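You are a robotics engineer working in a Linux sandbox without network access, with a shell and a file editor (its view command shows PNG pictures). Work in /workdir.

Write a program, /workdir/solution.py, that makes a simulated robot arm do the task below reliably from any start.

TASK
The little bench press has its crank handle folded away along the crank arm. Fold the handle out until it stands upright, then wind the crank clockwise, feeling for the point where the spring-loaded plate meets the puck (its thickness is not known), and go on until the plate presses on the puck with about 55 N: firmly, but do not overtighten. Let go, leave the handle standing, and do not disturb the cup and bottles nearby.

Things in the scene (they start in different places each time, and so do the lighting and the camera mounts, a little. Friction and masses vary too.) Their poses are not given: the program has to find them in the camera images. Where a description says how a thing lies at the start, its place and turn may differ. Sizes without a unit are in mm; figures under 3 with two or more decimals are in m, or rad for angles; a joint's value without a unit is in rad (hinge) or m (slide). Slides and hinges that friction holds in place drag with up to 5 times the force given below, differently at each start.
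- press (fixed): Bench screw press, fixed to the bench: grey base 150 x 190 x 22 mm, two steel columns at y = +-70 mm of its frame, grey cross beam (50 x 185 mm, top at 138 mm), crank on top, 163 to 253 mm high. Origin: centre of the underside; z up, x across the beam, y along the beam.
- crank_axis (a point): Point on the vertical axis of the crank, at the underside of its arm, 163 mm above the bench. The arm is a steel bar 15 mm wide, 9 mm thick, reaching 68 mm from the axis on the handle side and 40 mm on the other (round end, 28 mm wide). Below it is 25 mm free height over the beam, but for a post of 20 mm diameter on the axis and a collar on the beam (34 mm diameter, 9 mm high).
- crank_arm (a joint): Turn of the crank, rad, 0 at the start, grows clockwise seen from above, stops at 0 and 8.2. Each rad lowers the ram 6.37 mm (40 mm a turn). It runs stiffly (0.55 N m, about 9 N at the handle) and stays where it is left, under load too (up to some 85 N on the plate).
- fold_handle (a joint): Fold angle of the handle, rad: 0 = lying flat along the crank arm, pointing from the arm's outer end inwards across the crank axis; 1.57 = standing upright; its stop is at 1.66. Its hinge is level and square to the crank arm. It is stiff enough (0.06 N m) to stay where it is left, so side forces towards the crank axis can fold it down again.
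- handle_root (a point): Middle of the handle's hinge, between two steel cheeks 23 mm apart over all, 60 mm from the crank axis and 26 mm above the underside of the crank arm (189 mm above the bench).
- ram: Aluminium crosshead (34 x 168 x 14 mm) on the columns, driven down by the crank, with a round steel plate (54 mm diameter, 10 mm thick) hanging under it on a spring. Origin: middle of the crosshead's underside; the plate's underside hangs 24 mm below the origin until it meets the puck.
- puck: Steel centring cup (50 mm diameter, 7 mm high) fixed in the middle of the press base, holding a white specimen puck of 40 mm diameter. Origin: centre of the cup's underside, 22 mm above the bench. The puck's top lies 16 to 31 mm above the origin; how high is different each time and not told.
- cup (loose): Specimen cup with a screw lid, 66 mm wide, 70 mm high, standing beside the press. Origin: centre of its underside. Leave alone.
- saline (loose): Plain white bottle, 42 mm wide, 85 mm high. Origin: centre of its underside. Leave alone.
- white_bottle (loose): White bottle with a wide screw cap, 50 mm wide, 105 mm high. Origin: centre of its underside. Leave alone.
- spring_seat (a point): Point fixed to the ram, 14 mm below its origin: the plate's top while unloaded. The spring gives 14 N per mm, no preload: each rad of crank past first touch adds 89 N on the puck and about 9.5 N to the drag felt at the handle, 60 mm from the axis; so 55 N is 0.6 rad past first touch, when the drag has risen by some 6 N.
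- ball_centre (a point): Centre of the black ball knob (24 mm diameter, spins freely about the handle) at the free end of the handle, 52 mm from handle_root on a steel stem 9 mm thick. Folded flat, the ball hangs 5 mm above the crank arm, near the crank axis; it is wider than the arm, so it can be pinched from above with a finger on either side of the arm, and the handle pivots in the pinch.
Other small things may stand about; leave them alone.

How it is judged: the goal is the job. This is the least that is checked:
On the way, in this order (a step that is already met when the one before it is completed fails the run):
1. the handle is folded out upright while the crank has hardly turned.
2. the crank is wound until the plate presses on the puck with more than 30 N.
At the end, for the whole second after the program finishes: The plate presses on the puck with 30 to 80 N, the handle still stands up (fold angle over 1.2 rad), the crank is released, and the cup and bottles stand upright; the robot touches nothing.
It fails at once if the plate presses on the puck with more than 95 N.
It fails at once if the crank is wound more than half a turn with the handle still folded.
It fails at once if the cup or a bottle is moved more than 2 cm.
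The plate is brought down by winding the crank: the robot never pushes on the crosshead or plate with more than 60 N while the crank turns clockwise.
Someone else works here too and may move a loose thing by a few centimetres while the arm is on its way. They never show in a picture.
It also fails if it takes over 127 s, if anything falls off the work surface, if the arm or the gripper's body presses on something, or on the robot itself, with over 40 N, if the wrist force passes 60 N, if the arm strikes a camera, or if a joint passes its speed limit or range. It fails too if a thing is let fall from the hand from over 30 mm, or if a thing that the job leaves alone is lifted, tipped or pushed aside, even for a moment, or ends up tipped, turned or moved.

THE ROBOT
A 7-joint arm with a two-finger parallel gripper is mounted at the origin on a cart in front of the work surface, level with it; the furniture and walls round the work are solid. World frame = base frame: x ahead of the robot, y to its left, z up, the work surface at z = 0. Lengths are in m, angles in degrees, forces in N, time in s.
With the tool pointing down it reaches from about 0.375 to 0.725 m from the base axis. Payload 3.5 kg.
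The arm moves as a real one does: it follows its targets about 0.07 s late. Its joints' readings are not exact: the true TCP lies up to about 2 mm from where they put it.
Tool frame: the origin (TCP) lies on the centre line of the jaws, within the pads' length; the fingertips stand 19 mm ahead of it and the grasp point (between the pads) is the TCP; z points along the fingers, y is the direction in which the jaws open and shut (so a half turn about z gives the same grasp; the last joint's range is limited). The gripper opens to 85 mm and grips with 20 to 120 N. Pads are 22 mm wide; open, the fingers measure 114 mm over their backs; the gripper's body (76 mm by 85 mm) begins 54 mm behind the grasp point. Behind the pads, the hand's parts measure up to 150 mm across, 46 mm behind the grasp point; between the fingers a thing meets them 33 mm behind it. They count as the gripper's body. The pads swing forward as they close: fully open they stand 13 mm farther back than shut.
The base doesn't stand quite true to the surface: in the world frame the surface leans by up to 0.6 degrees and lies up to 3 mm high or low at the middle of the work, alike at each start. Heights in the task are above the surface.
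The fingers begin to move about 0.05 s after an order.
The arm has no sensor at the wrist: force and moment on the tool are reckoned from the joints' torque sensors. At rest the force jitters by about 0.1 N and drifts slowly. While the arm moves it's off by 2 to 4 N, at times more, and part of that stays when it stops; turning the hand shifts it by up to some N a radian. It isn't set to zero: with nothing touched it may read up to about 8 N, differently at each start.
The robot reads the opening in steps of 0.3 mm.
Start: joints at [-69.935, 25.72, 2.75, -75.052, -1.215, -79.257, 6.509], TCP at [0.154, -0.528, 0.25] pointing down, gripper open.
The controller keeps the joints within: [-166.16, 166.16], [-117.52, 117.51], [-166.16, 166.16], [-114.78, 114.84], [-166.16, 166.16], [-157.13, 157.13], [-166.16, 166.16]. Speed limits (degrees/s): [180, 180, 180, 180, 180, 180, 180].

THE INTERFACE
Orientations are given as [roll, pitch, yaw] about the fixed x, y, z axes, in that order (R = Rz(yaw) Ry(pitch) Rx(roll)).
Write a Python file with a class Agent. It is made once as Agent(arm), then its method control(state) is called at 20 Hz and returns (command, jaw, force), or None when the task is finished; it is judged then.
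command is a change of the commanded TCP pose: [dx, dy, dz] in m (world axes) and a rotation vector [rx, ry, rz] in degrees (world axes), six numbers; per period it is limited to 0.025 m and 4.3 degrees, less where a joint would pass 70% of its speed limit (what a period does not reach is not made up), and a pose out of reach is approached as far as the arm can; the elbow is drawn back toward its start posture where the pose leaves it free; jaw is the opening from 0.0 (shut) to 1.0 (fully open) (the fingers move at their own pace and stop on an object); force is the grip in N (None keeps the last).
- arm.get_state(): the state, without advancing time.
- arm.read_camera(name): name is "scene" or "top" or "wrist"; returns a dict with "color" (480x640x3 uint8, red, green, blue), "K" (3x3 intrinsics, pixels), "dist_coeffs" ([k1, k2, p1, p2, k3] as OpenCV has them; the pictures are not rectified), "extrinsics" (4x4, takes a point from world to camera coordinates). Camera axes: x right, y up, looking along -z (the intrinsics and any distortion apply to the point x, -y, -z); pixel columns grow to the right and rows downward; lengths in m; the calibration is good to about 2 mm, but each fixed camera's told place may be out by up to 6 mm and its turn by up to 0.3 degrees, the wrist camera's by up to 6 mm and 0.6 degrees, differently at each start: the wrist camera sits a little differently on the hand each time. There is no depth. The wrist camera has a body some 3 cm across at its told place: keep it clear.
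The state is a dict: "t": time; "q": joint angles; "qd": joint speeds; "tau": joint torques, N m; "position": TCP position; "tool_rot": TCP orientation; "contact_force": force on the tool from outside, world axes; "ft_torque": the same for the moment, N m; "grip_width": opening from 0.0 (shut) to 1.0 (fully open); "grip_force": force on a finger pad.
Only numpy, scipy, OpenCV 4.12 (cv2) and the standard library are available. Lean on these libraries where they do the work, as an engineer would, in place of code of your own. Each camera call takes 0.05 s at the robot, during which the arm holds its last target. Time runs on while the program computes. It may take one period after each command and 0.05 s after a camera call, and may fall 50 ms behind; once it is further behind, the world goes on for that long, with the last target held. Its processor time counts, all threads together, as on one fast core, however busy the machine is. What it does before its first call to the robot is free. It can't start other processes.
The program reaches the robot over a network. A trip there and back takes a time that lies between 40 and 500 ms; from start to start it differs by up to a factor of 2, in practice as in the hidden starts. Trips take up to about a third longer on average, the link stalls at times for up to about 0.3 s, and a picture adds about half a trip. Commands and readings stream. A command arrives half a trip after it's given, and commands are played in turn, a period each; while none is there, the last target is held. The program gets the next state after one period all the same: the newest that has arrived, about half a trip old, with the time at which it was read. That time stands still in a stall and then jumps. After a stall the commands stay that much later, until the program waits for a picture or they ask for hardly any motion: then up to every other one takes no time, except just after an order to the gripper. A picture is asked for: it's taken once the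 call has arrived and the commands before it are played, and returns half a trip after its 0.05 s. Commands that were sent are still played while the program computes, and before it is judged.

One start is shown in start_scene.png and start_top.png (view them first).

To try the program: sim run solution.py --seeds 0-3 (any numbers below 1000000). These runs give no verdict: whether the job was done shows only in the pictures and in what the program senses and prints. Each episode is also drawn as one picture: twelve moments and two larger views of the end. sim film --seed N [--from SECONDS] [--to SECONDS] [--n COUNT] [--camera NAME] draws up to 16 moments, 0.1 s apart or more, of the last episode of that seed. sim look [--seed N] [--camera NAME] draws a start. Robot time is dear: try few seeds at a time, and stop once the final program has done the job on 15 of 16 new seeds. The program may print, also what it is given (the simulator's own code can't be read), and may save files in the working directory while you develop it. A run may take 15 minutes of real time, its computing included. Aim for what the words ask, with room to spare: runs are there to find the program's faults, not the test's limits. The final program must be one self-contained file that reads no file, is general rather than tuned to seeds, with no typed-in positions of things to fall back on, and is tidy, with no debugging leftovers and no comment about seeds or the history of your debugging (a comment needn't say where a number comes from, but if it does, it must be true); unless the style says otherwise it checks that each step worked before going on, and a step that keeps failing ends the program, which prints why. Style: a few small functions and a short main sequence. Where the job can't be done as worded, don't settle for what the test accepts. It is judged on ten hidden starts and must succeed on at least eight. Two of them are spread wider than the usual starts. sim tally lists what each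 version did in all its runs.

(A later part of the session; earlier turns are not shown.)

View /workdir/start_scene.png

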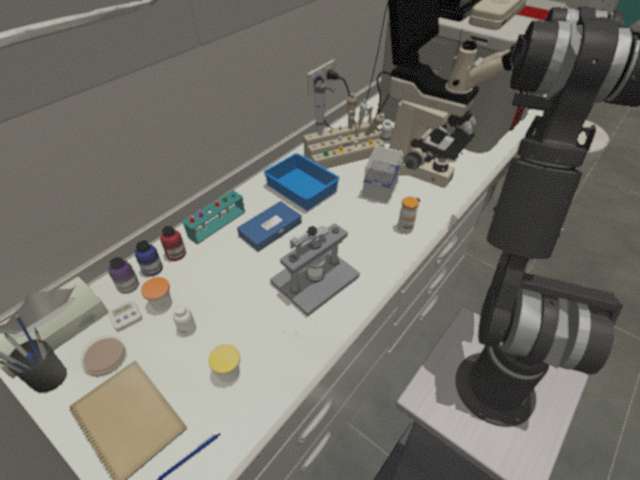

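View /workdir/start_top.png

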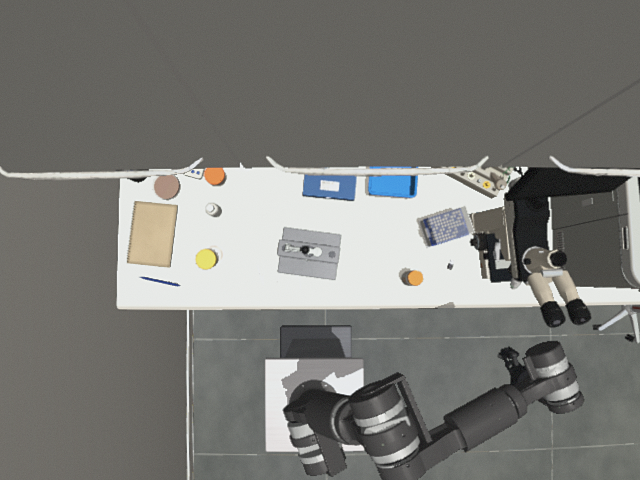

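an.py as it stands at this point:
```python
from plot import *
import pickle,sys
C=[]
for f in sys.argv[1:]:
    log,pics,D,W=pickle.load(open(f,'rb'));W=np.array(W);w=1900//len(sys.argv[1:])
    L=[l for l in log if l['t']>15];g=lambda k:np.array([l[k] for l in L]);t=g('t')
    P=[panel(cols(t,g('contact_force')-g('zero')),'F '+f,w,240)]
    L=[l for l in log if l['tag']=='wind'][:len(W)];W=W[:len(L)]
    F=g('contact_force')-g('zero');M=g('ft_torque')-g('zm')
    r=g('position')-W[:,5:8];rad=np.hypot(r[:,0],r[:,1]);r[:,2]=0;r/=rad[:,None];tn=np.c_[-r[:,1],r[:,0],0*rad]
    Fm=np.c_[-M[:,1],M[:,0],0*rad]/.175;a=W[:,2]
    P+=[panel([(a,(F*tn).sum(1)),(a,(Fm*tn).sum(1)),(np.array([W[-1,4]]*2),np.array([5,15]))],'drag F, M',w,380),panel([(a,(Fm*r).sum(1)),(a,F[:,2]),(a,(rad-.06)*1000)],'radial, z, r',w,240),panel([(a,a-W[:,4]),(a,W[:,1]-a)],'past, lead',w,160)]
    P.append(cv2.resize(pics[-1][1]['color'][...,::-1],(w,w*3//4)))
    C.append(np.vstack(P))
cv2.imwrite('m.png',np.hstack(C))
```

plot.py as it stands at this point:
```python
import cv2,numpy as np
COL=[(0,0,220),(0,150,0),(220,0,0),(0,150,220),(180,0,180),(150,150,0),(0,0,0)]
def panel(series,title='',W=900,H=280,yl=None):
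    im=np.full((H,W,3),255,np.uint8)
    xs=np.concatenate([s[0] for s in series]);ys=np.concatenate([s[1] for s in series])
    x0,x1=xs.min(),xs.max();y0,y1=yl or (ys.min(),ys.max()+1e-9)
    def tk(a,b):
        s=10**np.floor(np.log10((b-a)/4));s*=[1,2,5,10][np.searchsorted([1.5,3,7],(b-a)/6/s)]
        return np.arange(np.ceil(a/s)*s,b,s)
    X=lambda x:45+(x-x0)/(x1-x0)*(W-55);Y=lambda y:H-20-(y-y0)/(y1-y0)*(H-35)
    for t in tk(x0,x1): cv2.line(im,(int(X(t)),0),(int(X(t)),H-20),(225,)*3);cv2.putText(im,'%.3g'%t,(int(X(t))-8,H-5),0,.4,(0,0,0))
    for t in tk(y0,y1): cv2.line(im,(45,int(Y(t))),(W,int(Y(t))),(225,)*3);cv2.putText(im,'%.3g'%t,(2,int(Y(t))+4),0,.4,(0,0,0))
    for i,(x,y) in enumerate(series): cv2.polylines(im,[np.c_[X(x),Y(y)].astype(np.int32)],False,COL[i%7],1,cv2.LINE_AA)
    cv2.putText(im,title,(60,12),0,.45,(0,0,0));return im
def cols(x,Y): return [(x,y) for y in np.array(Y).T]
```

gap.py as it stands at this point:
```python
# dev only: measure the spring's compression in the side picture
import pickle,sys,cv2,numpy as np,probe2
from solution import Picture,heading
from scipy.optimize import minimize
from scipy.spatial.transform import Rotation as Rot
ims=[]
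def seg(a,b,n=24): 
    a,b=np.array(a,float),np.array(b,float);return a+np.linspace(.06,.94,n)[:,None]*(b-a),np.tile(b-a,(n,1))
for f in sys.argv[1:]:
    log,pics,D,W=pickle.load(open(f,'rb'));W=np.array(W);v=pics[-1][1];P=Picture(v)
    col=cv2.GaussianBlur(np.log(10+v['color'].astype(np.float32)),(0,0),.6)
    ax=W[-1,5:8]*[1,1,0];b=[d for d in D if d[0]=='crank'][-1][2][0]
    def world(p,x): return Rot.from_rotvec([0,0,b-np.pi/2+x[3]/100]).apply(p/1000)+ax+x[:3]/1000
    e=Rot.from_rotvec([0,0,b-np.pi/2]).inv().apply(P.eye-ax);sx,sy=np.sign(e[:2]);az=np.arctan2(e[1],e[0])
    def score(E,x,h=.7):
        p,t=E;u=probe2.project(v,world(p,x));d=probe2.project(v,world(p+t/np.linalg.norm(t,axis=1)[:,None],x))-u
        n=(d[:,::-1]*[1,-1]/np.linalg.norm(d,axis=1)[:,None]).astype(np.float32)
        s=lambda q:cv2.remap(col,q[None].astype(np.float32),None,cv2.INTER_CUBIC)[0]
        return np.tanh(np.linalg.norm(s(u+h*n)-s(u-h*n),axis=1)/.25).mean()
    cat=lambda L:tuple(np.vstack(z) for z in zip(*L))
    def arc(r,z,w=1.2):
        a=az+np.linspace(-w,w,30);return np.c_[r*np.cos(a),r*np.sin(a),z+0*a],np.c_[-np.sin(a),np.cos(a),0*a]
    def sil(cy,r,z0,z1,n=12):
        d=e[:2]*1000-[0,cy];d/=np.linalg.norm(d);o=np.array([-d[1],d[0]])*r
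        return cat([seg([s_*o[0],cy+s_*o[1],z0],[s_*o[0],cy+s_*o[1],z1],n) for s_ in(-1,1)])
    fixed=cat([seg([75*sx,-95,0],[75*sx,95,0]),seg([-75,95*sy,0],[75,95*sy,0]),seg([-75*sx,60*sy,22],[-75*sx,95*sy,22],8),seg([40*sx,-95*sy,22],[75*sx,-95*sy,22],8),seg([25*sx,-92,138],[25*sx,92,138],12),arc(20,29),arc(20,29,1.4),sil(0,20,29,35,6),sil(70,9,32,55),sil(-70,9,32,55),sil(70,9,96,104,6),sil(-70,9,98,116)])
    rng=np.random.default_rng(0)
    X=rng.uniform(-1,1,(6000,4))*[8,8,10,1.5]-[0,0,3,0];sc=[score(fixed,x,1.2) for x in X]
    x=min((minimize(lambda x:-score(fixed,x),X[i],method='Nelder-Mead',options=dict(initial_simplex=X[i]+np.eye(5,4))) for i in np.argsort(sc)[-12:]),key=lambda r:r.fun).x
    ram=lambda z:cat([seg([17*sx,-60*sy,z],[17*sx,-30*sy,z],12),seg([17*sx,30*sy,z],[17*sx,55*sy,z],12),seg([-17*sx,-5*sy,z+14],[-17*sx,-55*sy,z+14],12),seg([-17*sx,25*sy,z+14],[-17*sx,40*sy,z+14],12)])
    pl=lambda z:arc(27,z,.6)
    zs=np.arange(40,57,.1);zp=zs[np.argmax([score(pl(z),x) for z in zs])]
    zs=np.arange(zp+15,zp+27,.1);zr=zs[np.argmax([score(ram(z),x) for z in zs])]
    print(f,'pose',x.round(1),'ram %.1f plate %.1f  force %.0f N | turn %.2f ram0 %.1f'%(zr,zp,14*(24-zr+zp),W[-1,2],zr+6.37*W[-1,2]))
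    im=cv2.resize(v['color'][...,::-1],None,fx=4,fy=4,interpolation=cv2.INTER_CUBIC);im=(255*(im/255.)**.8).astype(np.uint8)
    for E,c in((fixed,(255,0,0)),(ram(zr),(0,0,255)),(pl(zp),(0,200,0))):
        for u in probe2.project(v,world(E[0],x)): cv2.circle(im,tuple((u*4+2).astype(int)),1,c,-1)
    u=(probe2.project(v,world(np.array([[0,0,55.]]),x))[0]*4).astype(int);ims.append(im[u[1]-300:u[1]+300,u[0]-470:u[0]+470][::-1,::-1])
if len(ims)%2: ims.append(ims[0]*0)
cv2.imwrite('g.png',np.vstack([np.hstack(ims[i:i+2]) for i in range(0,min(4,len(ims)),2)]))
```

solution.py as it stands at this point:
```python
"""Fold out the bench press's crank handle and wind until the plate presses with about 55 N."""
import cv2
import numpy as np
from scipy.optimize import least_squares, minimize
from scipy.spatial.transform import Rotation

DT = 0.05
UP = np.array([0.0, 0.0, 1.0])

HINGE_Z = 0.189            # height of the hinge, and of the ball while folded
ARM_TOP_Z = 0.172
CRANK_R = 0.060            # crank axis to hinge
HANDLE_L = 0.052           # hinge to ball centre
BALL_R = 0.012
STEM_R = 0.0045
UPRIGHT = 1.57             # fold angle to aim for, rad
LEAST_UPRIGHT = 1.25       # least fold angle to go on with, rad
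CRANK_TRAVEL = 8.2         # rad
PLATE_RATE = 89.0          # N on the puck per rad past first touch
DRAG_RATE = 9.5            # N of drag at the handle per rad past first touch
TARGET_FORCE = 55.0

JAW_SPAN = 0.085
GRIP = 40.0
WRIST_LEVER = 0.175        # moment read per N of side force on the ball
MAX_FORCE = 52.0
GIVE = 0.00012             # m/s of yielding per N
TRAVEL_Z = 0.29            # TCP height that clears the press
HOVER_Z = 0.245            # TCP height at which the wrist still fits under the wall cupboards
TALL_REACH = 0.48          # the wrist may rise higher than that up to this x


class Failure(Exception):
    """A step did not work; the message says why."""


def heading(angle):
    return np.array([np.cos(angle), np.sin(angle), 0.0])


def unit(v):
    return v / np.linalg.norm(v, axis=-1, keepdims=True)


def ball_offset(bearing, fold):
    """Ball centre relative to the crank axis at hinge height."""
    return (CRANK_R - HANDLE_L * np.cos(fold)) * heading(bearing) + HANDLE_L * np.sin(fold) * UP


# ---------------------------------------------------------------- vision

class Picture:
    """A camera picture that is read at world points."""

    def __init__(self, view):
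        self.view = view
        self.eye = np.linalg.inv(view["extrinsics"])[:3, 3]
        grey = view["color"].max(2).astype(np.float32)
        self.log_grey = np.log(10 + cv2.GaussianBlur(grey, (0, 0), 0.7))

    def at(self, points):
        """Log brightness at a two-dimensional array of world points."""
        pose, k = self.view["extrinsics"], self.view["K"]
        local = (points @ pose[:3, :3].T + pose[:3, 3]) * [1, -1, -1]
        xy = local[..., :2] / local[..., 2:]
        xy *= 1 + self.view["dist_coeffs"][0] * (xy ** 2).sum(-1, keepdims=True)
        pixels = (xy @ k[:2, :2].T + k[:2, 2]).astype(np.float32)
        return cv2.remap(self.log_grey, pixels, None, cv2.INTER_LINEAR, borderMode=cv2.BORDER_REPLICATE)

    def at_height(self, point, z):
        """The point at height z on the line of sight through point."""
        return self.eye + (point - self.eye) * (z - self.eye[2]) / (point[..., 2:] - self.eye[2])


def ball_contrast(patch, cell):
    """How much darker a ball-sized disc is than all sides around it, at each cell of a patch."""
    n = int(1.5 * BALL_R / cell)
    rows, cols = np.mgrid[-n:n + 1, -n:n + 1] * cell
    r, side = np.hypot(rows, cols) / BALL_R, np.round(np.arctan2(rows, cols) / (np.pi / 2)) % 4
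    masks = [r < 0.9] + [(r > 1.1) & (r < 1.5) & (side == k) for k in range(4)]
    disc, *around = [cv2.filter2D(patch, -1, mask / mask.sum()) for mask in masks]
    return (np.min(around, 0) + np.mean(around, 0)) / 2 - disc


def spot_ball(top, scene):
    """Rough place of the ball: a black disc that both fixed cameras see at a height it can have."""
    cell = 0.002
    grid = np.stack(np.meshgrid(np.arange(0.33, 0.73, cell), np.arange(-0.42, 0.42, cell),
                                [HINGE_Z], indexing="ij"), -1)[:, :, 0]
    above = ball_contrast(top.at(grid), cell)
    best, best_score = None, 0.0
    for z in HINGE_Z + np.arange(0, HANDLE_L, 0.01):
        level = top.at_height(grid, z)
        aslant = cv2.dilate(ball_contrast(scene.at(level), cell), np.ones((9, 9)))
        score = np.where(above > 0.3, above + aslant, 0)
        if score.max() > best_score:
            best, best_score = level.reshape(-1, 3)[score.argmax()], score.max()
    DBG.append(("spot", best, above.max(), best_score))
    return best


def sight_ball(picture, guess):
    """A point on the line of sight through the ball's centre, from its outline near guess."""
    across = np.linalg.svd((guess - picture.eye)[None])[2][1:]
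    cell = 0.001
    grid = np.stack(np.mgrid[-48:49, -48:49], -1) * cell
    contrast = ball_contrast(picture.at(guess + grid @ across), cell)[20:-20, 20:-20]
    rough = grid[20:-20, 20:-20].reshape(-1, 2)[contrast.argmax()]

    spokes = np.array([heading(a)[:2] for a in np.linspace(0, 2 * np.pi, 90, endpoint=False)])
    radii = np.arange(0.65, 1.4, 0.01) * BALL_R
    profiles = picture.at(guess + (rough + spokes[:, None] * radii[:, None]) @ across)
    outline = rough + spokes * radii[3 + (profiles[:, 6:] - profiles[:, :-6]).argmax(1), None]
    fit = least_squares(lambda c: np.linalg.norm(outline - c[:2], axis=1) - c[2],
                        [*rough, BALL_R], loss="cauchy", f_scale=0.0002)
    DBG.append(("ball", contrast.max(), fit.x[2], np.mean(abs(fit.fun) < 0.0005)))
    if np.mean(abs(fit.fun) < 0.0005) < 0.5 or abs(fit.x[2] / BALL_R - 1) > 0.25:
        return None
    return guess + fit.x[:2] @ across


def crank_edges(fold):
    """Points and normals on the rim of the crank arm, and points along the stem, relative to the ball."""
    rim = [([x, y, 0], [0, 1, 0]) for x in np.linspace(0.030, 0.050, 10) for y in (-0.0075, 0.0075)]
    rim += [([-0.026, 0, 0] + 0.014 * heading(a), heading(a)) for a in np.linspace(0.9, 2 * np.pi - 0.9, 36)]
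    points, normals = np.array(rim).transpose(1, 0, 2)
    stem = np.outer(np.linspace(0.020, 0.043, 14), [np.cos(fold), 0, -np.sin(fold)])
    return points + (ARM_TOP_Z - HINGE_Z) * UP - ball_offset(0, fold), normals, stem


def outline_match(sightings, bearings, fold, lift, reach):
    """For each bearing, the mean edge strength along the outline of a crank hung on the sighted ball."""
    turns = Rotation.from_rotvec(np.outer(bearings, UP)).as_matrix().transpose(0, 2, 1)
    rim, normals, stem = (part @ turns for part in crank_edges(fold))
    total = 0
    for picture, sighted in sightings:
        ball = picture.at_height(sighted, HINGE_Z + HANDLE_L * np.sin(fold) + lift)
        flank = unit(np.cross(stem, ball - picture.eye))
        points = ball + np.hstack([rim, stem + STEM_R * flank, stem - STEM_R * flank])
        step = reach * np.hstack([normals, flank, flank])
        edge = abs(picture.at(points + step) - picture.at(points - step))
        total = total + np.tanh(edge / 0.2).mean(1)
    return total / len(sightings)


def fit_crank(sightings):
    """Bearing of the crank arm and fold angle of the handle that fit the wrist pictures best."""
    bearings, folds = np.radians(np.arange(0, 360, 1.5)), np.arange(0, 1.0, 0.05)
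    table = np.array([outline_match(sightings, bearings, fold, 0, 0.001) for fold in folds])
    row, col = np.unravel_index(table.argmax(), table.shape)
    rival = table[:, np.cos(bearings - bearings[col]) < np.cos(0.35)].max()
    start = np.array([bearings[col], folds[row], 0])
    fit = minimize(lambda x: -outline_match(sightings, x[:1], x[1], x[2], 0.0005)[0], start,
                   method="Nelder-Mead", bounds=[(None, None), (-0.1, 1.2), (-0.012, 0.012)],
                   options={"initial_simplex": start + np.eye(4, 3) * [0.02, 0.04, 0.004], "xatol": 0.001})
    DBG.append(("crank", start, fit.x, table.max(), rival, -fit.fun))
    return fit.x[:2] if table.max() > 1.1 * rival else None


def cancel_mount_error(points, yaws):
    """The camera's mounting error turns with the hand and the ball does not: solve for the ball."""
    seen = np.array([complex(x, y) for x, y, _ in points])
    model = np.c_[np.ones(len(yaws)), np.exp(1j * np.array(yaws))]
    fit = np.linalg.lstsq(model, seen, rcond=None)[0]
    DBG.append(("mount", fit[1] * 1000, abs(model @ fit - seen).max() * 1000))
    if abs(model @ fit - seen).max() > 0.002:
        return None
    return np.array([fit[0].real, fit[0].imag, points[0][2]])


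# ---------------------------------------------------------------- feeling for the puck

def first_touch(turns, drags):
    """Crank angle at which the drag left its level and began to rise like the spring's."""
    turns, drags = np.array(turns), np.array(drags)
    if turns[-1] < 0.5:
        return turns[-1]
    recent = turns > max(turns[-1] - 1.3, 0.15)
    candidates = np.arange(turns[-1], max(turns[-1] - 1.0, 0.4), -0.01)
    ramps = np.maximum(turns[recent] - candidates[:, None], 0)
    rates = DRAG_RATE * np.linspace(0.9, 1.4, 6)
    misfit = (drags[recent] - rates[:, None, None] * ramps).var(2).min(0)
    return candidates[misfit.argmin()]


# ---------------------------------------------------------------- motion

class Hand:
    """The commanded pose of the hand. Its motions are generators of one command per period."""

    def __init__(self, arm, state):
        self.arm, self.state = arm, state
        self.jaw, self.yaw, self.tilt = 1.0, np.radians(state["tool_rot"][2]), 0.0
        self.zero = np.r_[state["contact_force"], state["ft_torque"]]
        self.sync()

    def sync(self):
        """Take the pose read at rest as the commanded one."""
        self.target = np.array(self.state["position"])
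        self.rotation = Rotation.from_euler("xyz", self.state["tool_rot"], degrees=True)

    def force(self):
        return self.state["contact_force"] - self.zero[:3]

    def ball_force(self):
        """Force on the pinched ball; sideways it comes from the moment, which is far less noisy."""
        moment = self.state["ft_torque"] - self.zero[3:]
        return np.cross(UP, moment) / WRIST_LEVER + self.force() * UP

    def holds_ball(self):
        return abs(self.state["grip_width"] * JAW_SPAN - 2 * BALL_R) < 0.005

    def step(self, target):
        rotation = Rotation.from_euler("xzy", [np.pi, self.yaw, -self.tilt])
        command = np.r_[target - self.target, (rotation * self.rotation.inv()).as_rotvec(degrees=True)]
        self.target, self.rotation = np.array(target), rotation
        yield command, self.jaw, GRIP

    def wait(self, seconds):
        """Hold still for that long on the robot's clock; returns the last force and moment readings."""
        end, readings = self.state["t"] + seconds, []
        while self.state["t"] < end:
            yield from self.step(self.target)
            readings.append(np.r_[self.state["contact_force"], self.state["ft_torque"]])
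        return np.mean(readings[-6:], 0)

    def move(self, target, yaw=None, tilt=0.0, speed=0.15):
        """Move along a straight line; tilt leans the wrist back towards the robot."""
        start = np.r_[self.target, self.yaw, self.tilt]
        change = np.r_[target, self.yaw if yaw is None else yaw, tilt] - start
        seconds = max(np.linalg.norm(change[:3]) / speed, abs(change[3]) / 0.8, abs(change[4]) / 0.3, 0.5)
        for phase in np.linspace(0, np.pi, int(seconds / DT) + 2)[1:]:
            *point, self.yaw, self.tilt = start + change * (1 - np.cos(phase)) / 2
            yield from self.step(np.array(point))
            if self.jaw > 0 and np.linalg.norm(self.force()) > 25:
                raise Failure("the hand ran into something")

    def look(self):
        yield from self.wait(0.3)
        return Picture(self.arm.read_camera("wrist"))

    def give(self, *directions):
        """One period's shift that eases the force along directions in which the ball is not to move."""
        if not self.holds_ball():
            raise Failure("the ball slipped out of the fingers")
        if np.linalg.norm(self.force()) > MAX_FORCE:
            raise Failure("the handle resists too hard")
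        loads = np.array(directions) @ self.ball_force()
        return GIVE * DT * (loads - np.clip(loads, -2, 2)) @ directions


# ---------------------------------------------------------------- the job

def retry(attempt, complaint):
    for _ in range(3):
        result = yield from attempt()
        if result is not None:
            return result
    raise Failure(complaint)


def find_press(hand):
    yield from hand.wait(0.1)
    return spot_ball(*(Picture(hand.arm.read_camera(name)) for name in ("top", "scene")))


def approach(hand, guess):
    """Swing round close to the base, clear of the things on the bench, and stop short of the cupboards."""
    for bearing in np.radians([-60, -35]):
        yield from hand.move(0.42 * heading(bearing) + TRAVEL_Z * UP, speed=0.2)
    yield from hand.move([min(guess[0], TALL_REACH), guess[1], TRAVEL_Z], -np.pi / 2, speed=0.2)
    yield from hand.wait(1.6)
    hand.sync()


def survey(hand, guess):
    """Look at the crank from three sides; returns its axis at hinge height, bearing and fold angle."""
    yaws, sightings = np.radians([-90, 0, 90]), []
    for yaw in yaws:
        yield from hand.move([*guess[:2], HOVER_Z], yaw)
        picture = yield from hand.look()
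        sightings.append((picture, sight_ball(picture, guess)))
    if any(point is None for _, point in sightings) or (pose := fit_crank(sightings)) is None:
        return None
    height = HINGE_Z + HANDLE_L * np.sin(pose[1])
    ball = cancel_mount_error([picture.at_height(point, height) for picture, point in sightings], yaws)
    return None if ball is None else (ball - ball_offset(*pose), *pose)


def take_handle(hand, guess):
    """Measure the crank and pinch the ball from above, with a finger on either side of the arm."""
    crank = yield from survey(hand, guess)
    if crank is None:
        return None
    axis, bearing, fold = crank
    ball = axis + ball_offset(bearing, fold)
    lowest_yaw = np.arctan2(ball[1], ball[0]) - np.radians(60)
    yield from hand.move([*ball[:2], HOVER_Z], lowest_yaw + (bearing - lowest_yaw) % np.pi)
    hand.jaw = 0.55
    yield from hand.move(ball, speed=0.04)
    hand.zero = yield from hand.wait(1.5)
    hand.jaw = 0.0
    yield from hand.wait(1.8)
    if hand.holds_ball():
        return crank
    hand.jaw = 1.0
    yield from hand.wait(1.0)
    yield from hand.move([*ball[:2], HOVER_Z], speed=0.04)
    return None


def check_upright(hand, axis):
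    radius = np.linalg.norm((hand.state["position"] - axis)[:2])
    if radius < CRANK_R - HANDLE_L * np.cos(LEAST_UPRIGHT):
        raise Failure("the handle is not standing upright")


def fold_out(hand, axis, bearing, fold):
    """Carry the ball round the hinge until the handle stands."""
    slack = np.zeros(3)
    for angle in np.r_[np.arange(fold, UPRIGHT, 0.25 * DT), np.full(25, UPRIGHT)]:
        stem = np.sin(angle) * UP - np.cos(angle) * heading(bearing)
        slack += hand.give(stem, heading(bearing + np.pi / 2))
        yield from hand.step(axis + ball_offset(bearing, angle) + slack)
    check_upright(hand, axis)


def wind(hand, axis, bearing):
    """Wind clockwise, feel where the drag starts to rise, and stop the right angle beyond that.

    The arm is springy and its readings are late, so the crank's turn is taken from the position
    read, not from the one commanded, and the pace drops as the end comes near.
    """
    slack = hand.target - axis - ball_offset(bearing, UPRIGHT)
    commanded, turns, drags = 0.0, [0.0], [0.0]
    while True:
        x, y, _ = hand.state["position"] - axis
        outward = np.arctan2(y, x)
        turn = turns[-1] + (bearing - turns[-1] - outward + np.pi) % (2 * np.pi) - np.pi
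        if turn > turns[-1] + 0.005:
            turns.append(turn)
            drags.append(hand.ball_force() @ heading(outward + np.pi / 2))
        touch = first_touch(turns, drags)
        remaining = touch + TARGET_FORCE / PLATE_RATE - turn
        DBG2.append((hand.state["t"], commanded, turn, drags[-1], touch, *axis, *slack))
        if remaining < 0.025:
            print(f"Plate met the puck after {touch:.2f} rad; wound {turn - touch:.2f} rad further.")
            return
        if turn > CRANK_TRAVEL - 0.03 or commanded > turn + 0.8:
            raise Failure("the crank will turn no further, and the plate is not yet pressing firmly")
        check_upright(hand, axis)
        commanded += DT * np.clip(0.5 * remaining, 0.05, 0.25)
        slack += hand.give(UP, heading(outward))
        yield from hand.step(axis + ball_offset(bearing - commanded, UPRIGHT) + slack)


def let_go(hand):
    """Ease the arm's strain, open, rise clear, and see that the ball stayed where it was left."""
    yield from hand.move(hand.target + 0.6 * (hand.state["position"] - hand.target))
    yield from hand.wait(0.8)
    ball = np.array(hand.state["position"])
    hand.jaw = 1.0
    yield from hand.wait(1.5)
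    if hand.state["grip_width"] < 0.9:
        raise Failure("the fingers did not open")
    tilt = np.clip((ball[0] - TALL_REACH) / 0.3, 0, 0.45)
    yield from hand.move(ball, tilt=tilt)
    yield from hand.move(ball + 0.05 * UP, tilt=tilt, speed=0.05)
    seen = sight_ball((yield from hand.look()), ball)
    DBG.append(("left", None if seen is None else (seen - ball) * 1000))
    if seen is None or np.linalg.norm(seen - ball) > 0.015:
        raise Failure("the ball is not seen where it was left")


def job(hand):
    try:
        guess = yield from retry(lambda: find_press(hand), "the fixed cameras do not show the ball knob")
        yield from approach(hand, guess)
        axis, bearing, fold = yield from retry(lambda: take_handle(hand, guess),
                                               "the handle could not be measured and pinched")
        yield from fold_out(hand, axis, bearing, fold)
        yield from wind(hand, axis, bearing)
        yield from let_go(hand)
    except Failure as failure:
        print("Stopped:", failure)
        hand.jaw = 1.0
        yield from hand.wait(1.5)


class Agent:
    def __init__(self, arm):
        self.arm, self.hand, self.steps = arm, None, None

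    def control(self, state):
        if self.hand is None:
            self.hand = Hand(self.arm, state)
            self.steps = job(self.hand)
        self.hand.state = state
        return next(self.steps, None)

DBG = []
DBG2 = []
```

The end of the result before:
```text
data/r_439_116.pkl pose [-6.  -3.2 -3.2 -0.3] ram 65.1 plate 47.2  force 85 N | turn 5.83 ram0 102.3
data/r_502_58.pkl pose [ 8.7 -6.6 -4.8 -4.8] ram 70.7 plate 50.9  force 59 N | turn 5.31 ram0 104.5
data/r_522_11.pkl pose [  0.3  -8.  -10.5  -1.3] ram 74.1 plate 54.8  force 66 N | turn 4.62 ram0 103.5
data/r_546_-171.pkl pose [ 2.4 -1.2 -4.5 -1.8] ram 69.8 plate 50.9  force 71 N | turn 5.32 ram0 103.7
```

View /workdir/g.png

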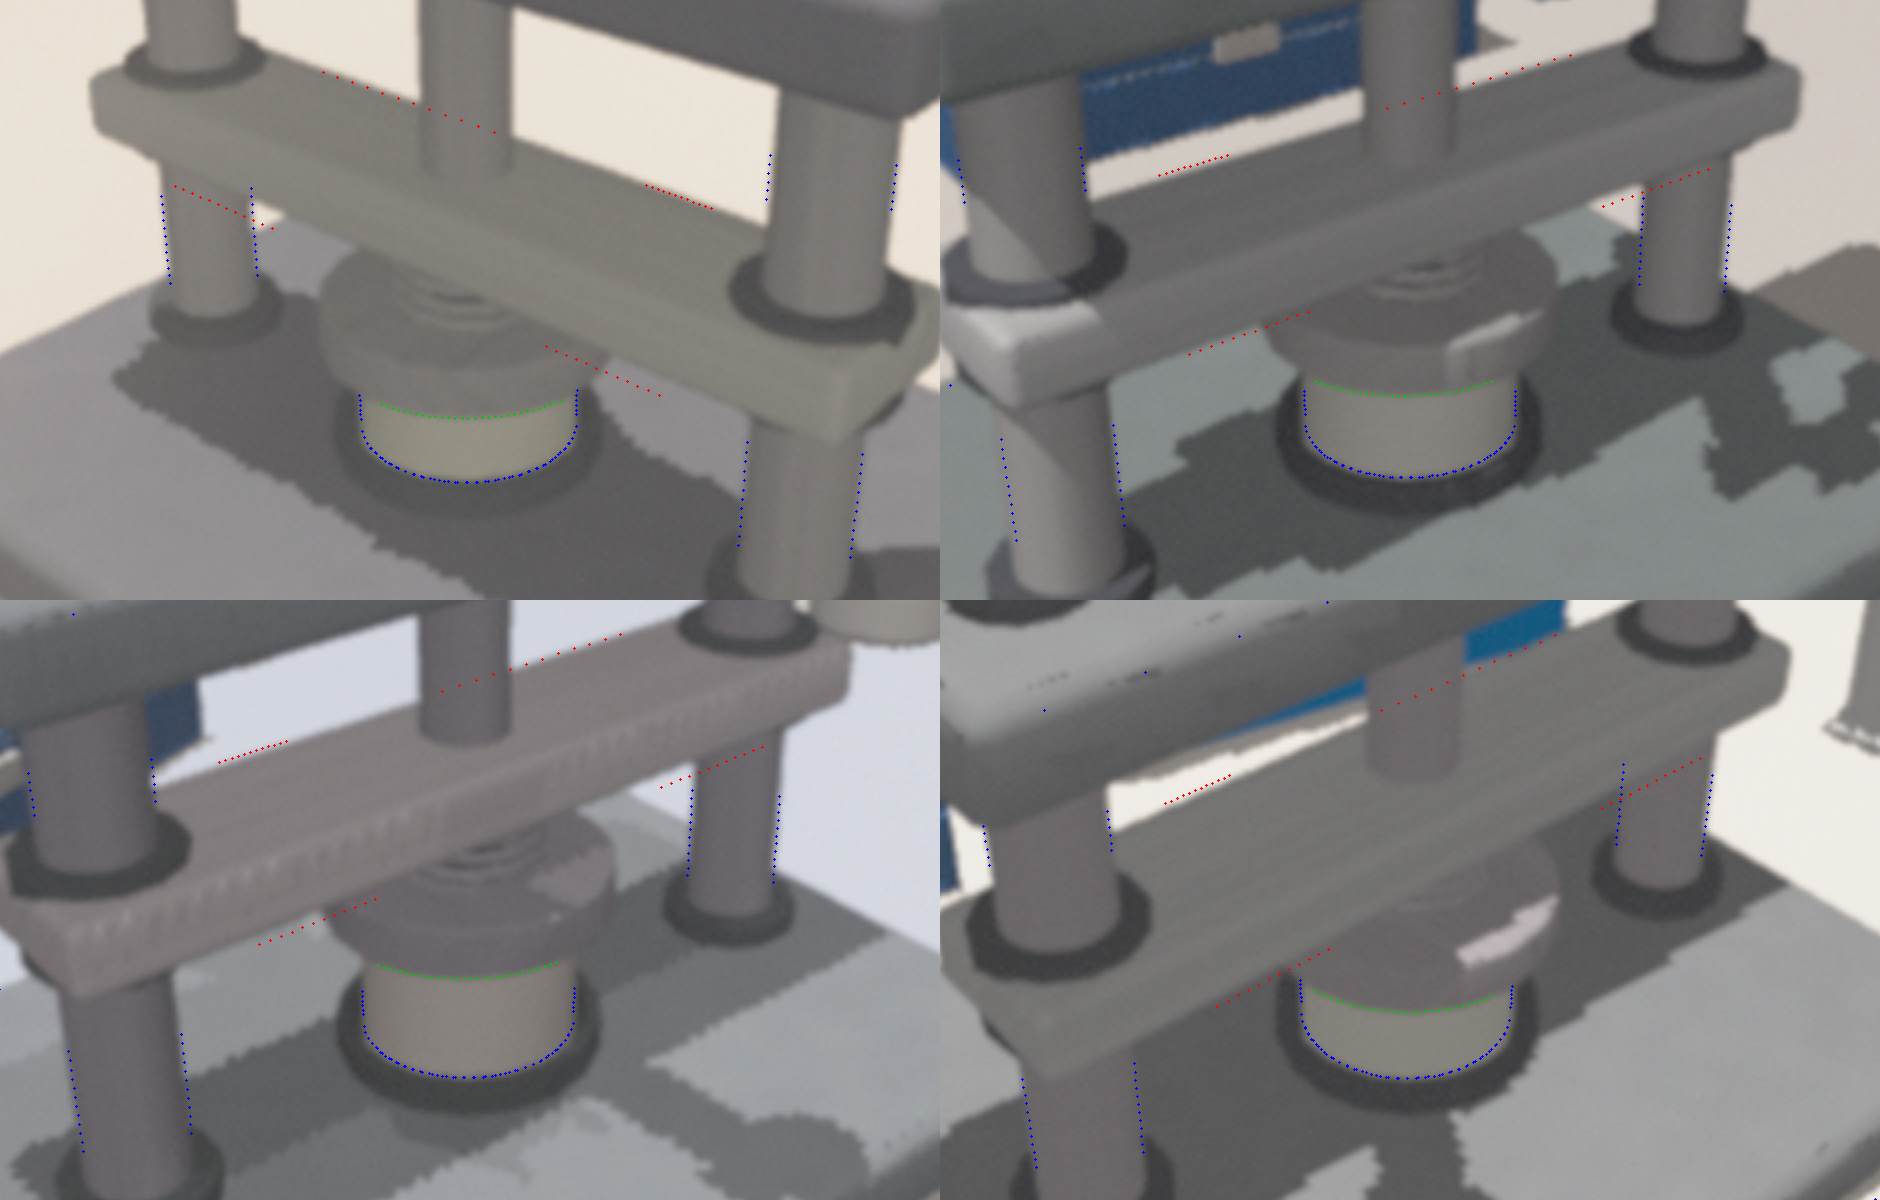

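```bash
cd /workdir; python3 - <<'E'
s=open('gap.py').read()
s=s.replace("zs=np.arange(zp+15,zp+27,.1);zr=zs[np.argmax([score(ram(z),x) for z in zs])]",
"""zs=np.arange(zp+14,zp+28,.1);part=lambda E,k:(E[0][k],E[1][k])
    z1=zs[np.argmax([score(part(ram(z),slice(24,48)),x) for z in zs])]
    zs=np.arange(z1,z1+5,.1);z2=zs[np.argmax([score(part(ram(z),slice(0,24)),x) for z in zs])];zr=(z1+z2)/2""")
s=s.replace("zs=np.arange(40,57,.1);","zs=np.arange(40,57,.1) if W[-1,2]>1 else np.arange(74,86,.1);")
s=s.replace("| turn %.2f ram0 %.1f'%(zr,zp,14*(24-zr+zp),W[-1,2],zr+6.37*W[-1,2]))","| bevel %.1f turn %.2f ram0 %.1f plate0 %.1f'%(zr,zp,14*(24-zr+zp),z2-z1,W[-1,2],zr+6.37*W[-1,2],zp+6.37*W[-1,4]))")
open('gap.py','w').write(s)
s=open('solution.py').read()
# calibration variant: wind only 3 rad so the plate hangs free
s=s.replace("if remaining < 0.025:","if turn > 3.0:").replace("GRIP = 40.0","GRIP = 25.0")
open('cal.py','w').write(s+open('wrap.txt').read().replace("data/r_","data/c_"))
E
sim run cal.py --seeds 1-1 | grep -v "('"; sed -i 's/np.arange(40,57,.1) if W\[-1,2\]>1 else np.arange(74,86,.1)/np.arange(40,57,.1) if W[-1,2]>3.3 else np.arange(55,68,.1)/' gap.py;  python3 gap.py data/c_* data/r_*; python3 an.py data/c_* data/r_439*
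cat > est.py <<'E'
from plot import *
import pickle,sys,glob
lag=np.arange(-100,1)*.02;d=abs(lag[:,None]-lag)
K=100+4*np.cos(d)+1.0*np.exp(-d**2/2/.5**2)+.4*np.exp(-d/.15)+.05*np.eye(len(lag))
Wh=np.linalg.inv(np.linalg.cholesky(K))
past=np.arange(0,1,.01);rates=np.array([9,10.5,12,13.5]);T=(rates[:,None,None]*np.maximum(lag+past[:,None],0))@Wh.T
def est(a,y):
    a=np.array(a);m=a>.15
    if m.sum()<2: return 0
    return past[((Wh@np.interp(a[-1]+lag,a[m],np.array(y)[m])-T)**2).sum(2).min(0).argmin()]
P=[]
for f in sys.argv[1:]:
    log,pics,D,W=pickle.load(open(f,'rb'));W=np.array(W);a=np.maximum.accumulate(W[:,2])
    e=[est(a[:i+1],W[:i+1,3]) for i in range(len(W))]
    P.append(panel([(a,a-W[:,4]),(a,np.array(e))],f,900,200,(0,.8)));print(f,e[-1])
cv2.imwrite('e.png',np.vstack(P))
E
python3 est.py data/r_*
```

View /workdir/e.png

View /workdir/m.png

```text
seed 1: ran (57.38 s, 0.42 s of it while the program computed)
  peaks (forces smoothed over 0.04 s; joint_speed as a share of its limit): {'wrist_N': 12.61, 'joint_speed': 0.4}
  printed:
    Plate met the puck after 3.00 rad; wound 0.00 rad further.
    job done at 47.1833
    wind [42.3917  3.2875  3.0041  8.5593  3.0041  0.4518  0.1047  0.189   0.0017 -0.0018  0.0024]
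    data/c_439_116.pkl
seed 1 drawn, picture: /workdir/pics/film_19_1.png
1 run
data/c_439_116.pkl pose [-6.1 -3.  -3.  -0.3] ram 84.4 plate 60.8  force 5 N | bevel 3.5 turn 3.00 ram0 103.6 plate0 79.9
data/r_439_116.pkl pose [-6.  -3.2 -3.2 -0.3] ram 67.4 plate 47.2  force 54 N | bevel 3.5 turn 5.83 ram0 104.5 plate0 80.6
data/r_502_58.pkl pose [ 8.7 -6.6 -4.8 -4.8] ram 71.0 plate 50.9  force 55 N | bevel 2.0 turn 5.31 ram0 104.8 plate0 80.9
data/r_522_11.pkl pose [  0.3  -8.  -10.5  -1.3] ram 74.9 plate 54.8  force 54 N | bevel 2.7 turn 4.62 ram0 104.4 plate0 80.5
data/r_546_-171.pkl pose [ 2.4 -1.2 -4.5 -1.8] ram 79.3 plate 50.9  force -62 N | bevel 2.0 turn 5.32 ram0 113.2 plate0 81.0
data/r_439_116.pkl 0.63
data/r_502_58.pkl 0.59
data/r_522_11.pkl 0.6
data/r_546_-171.pkl 0.5700000000000001
```

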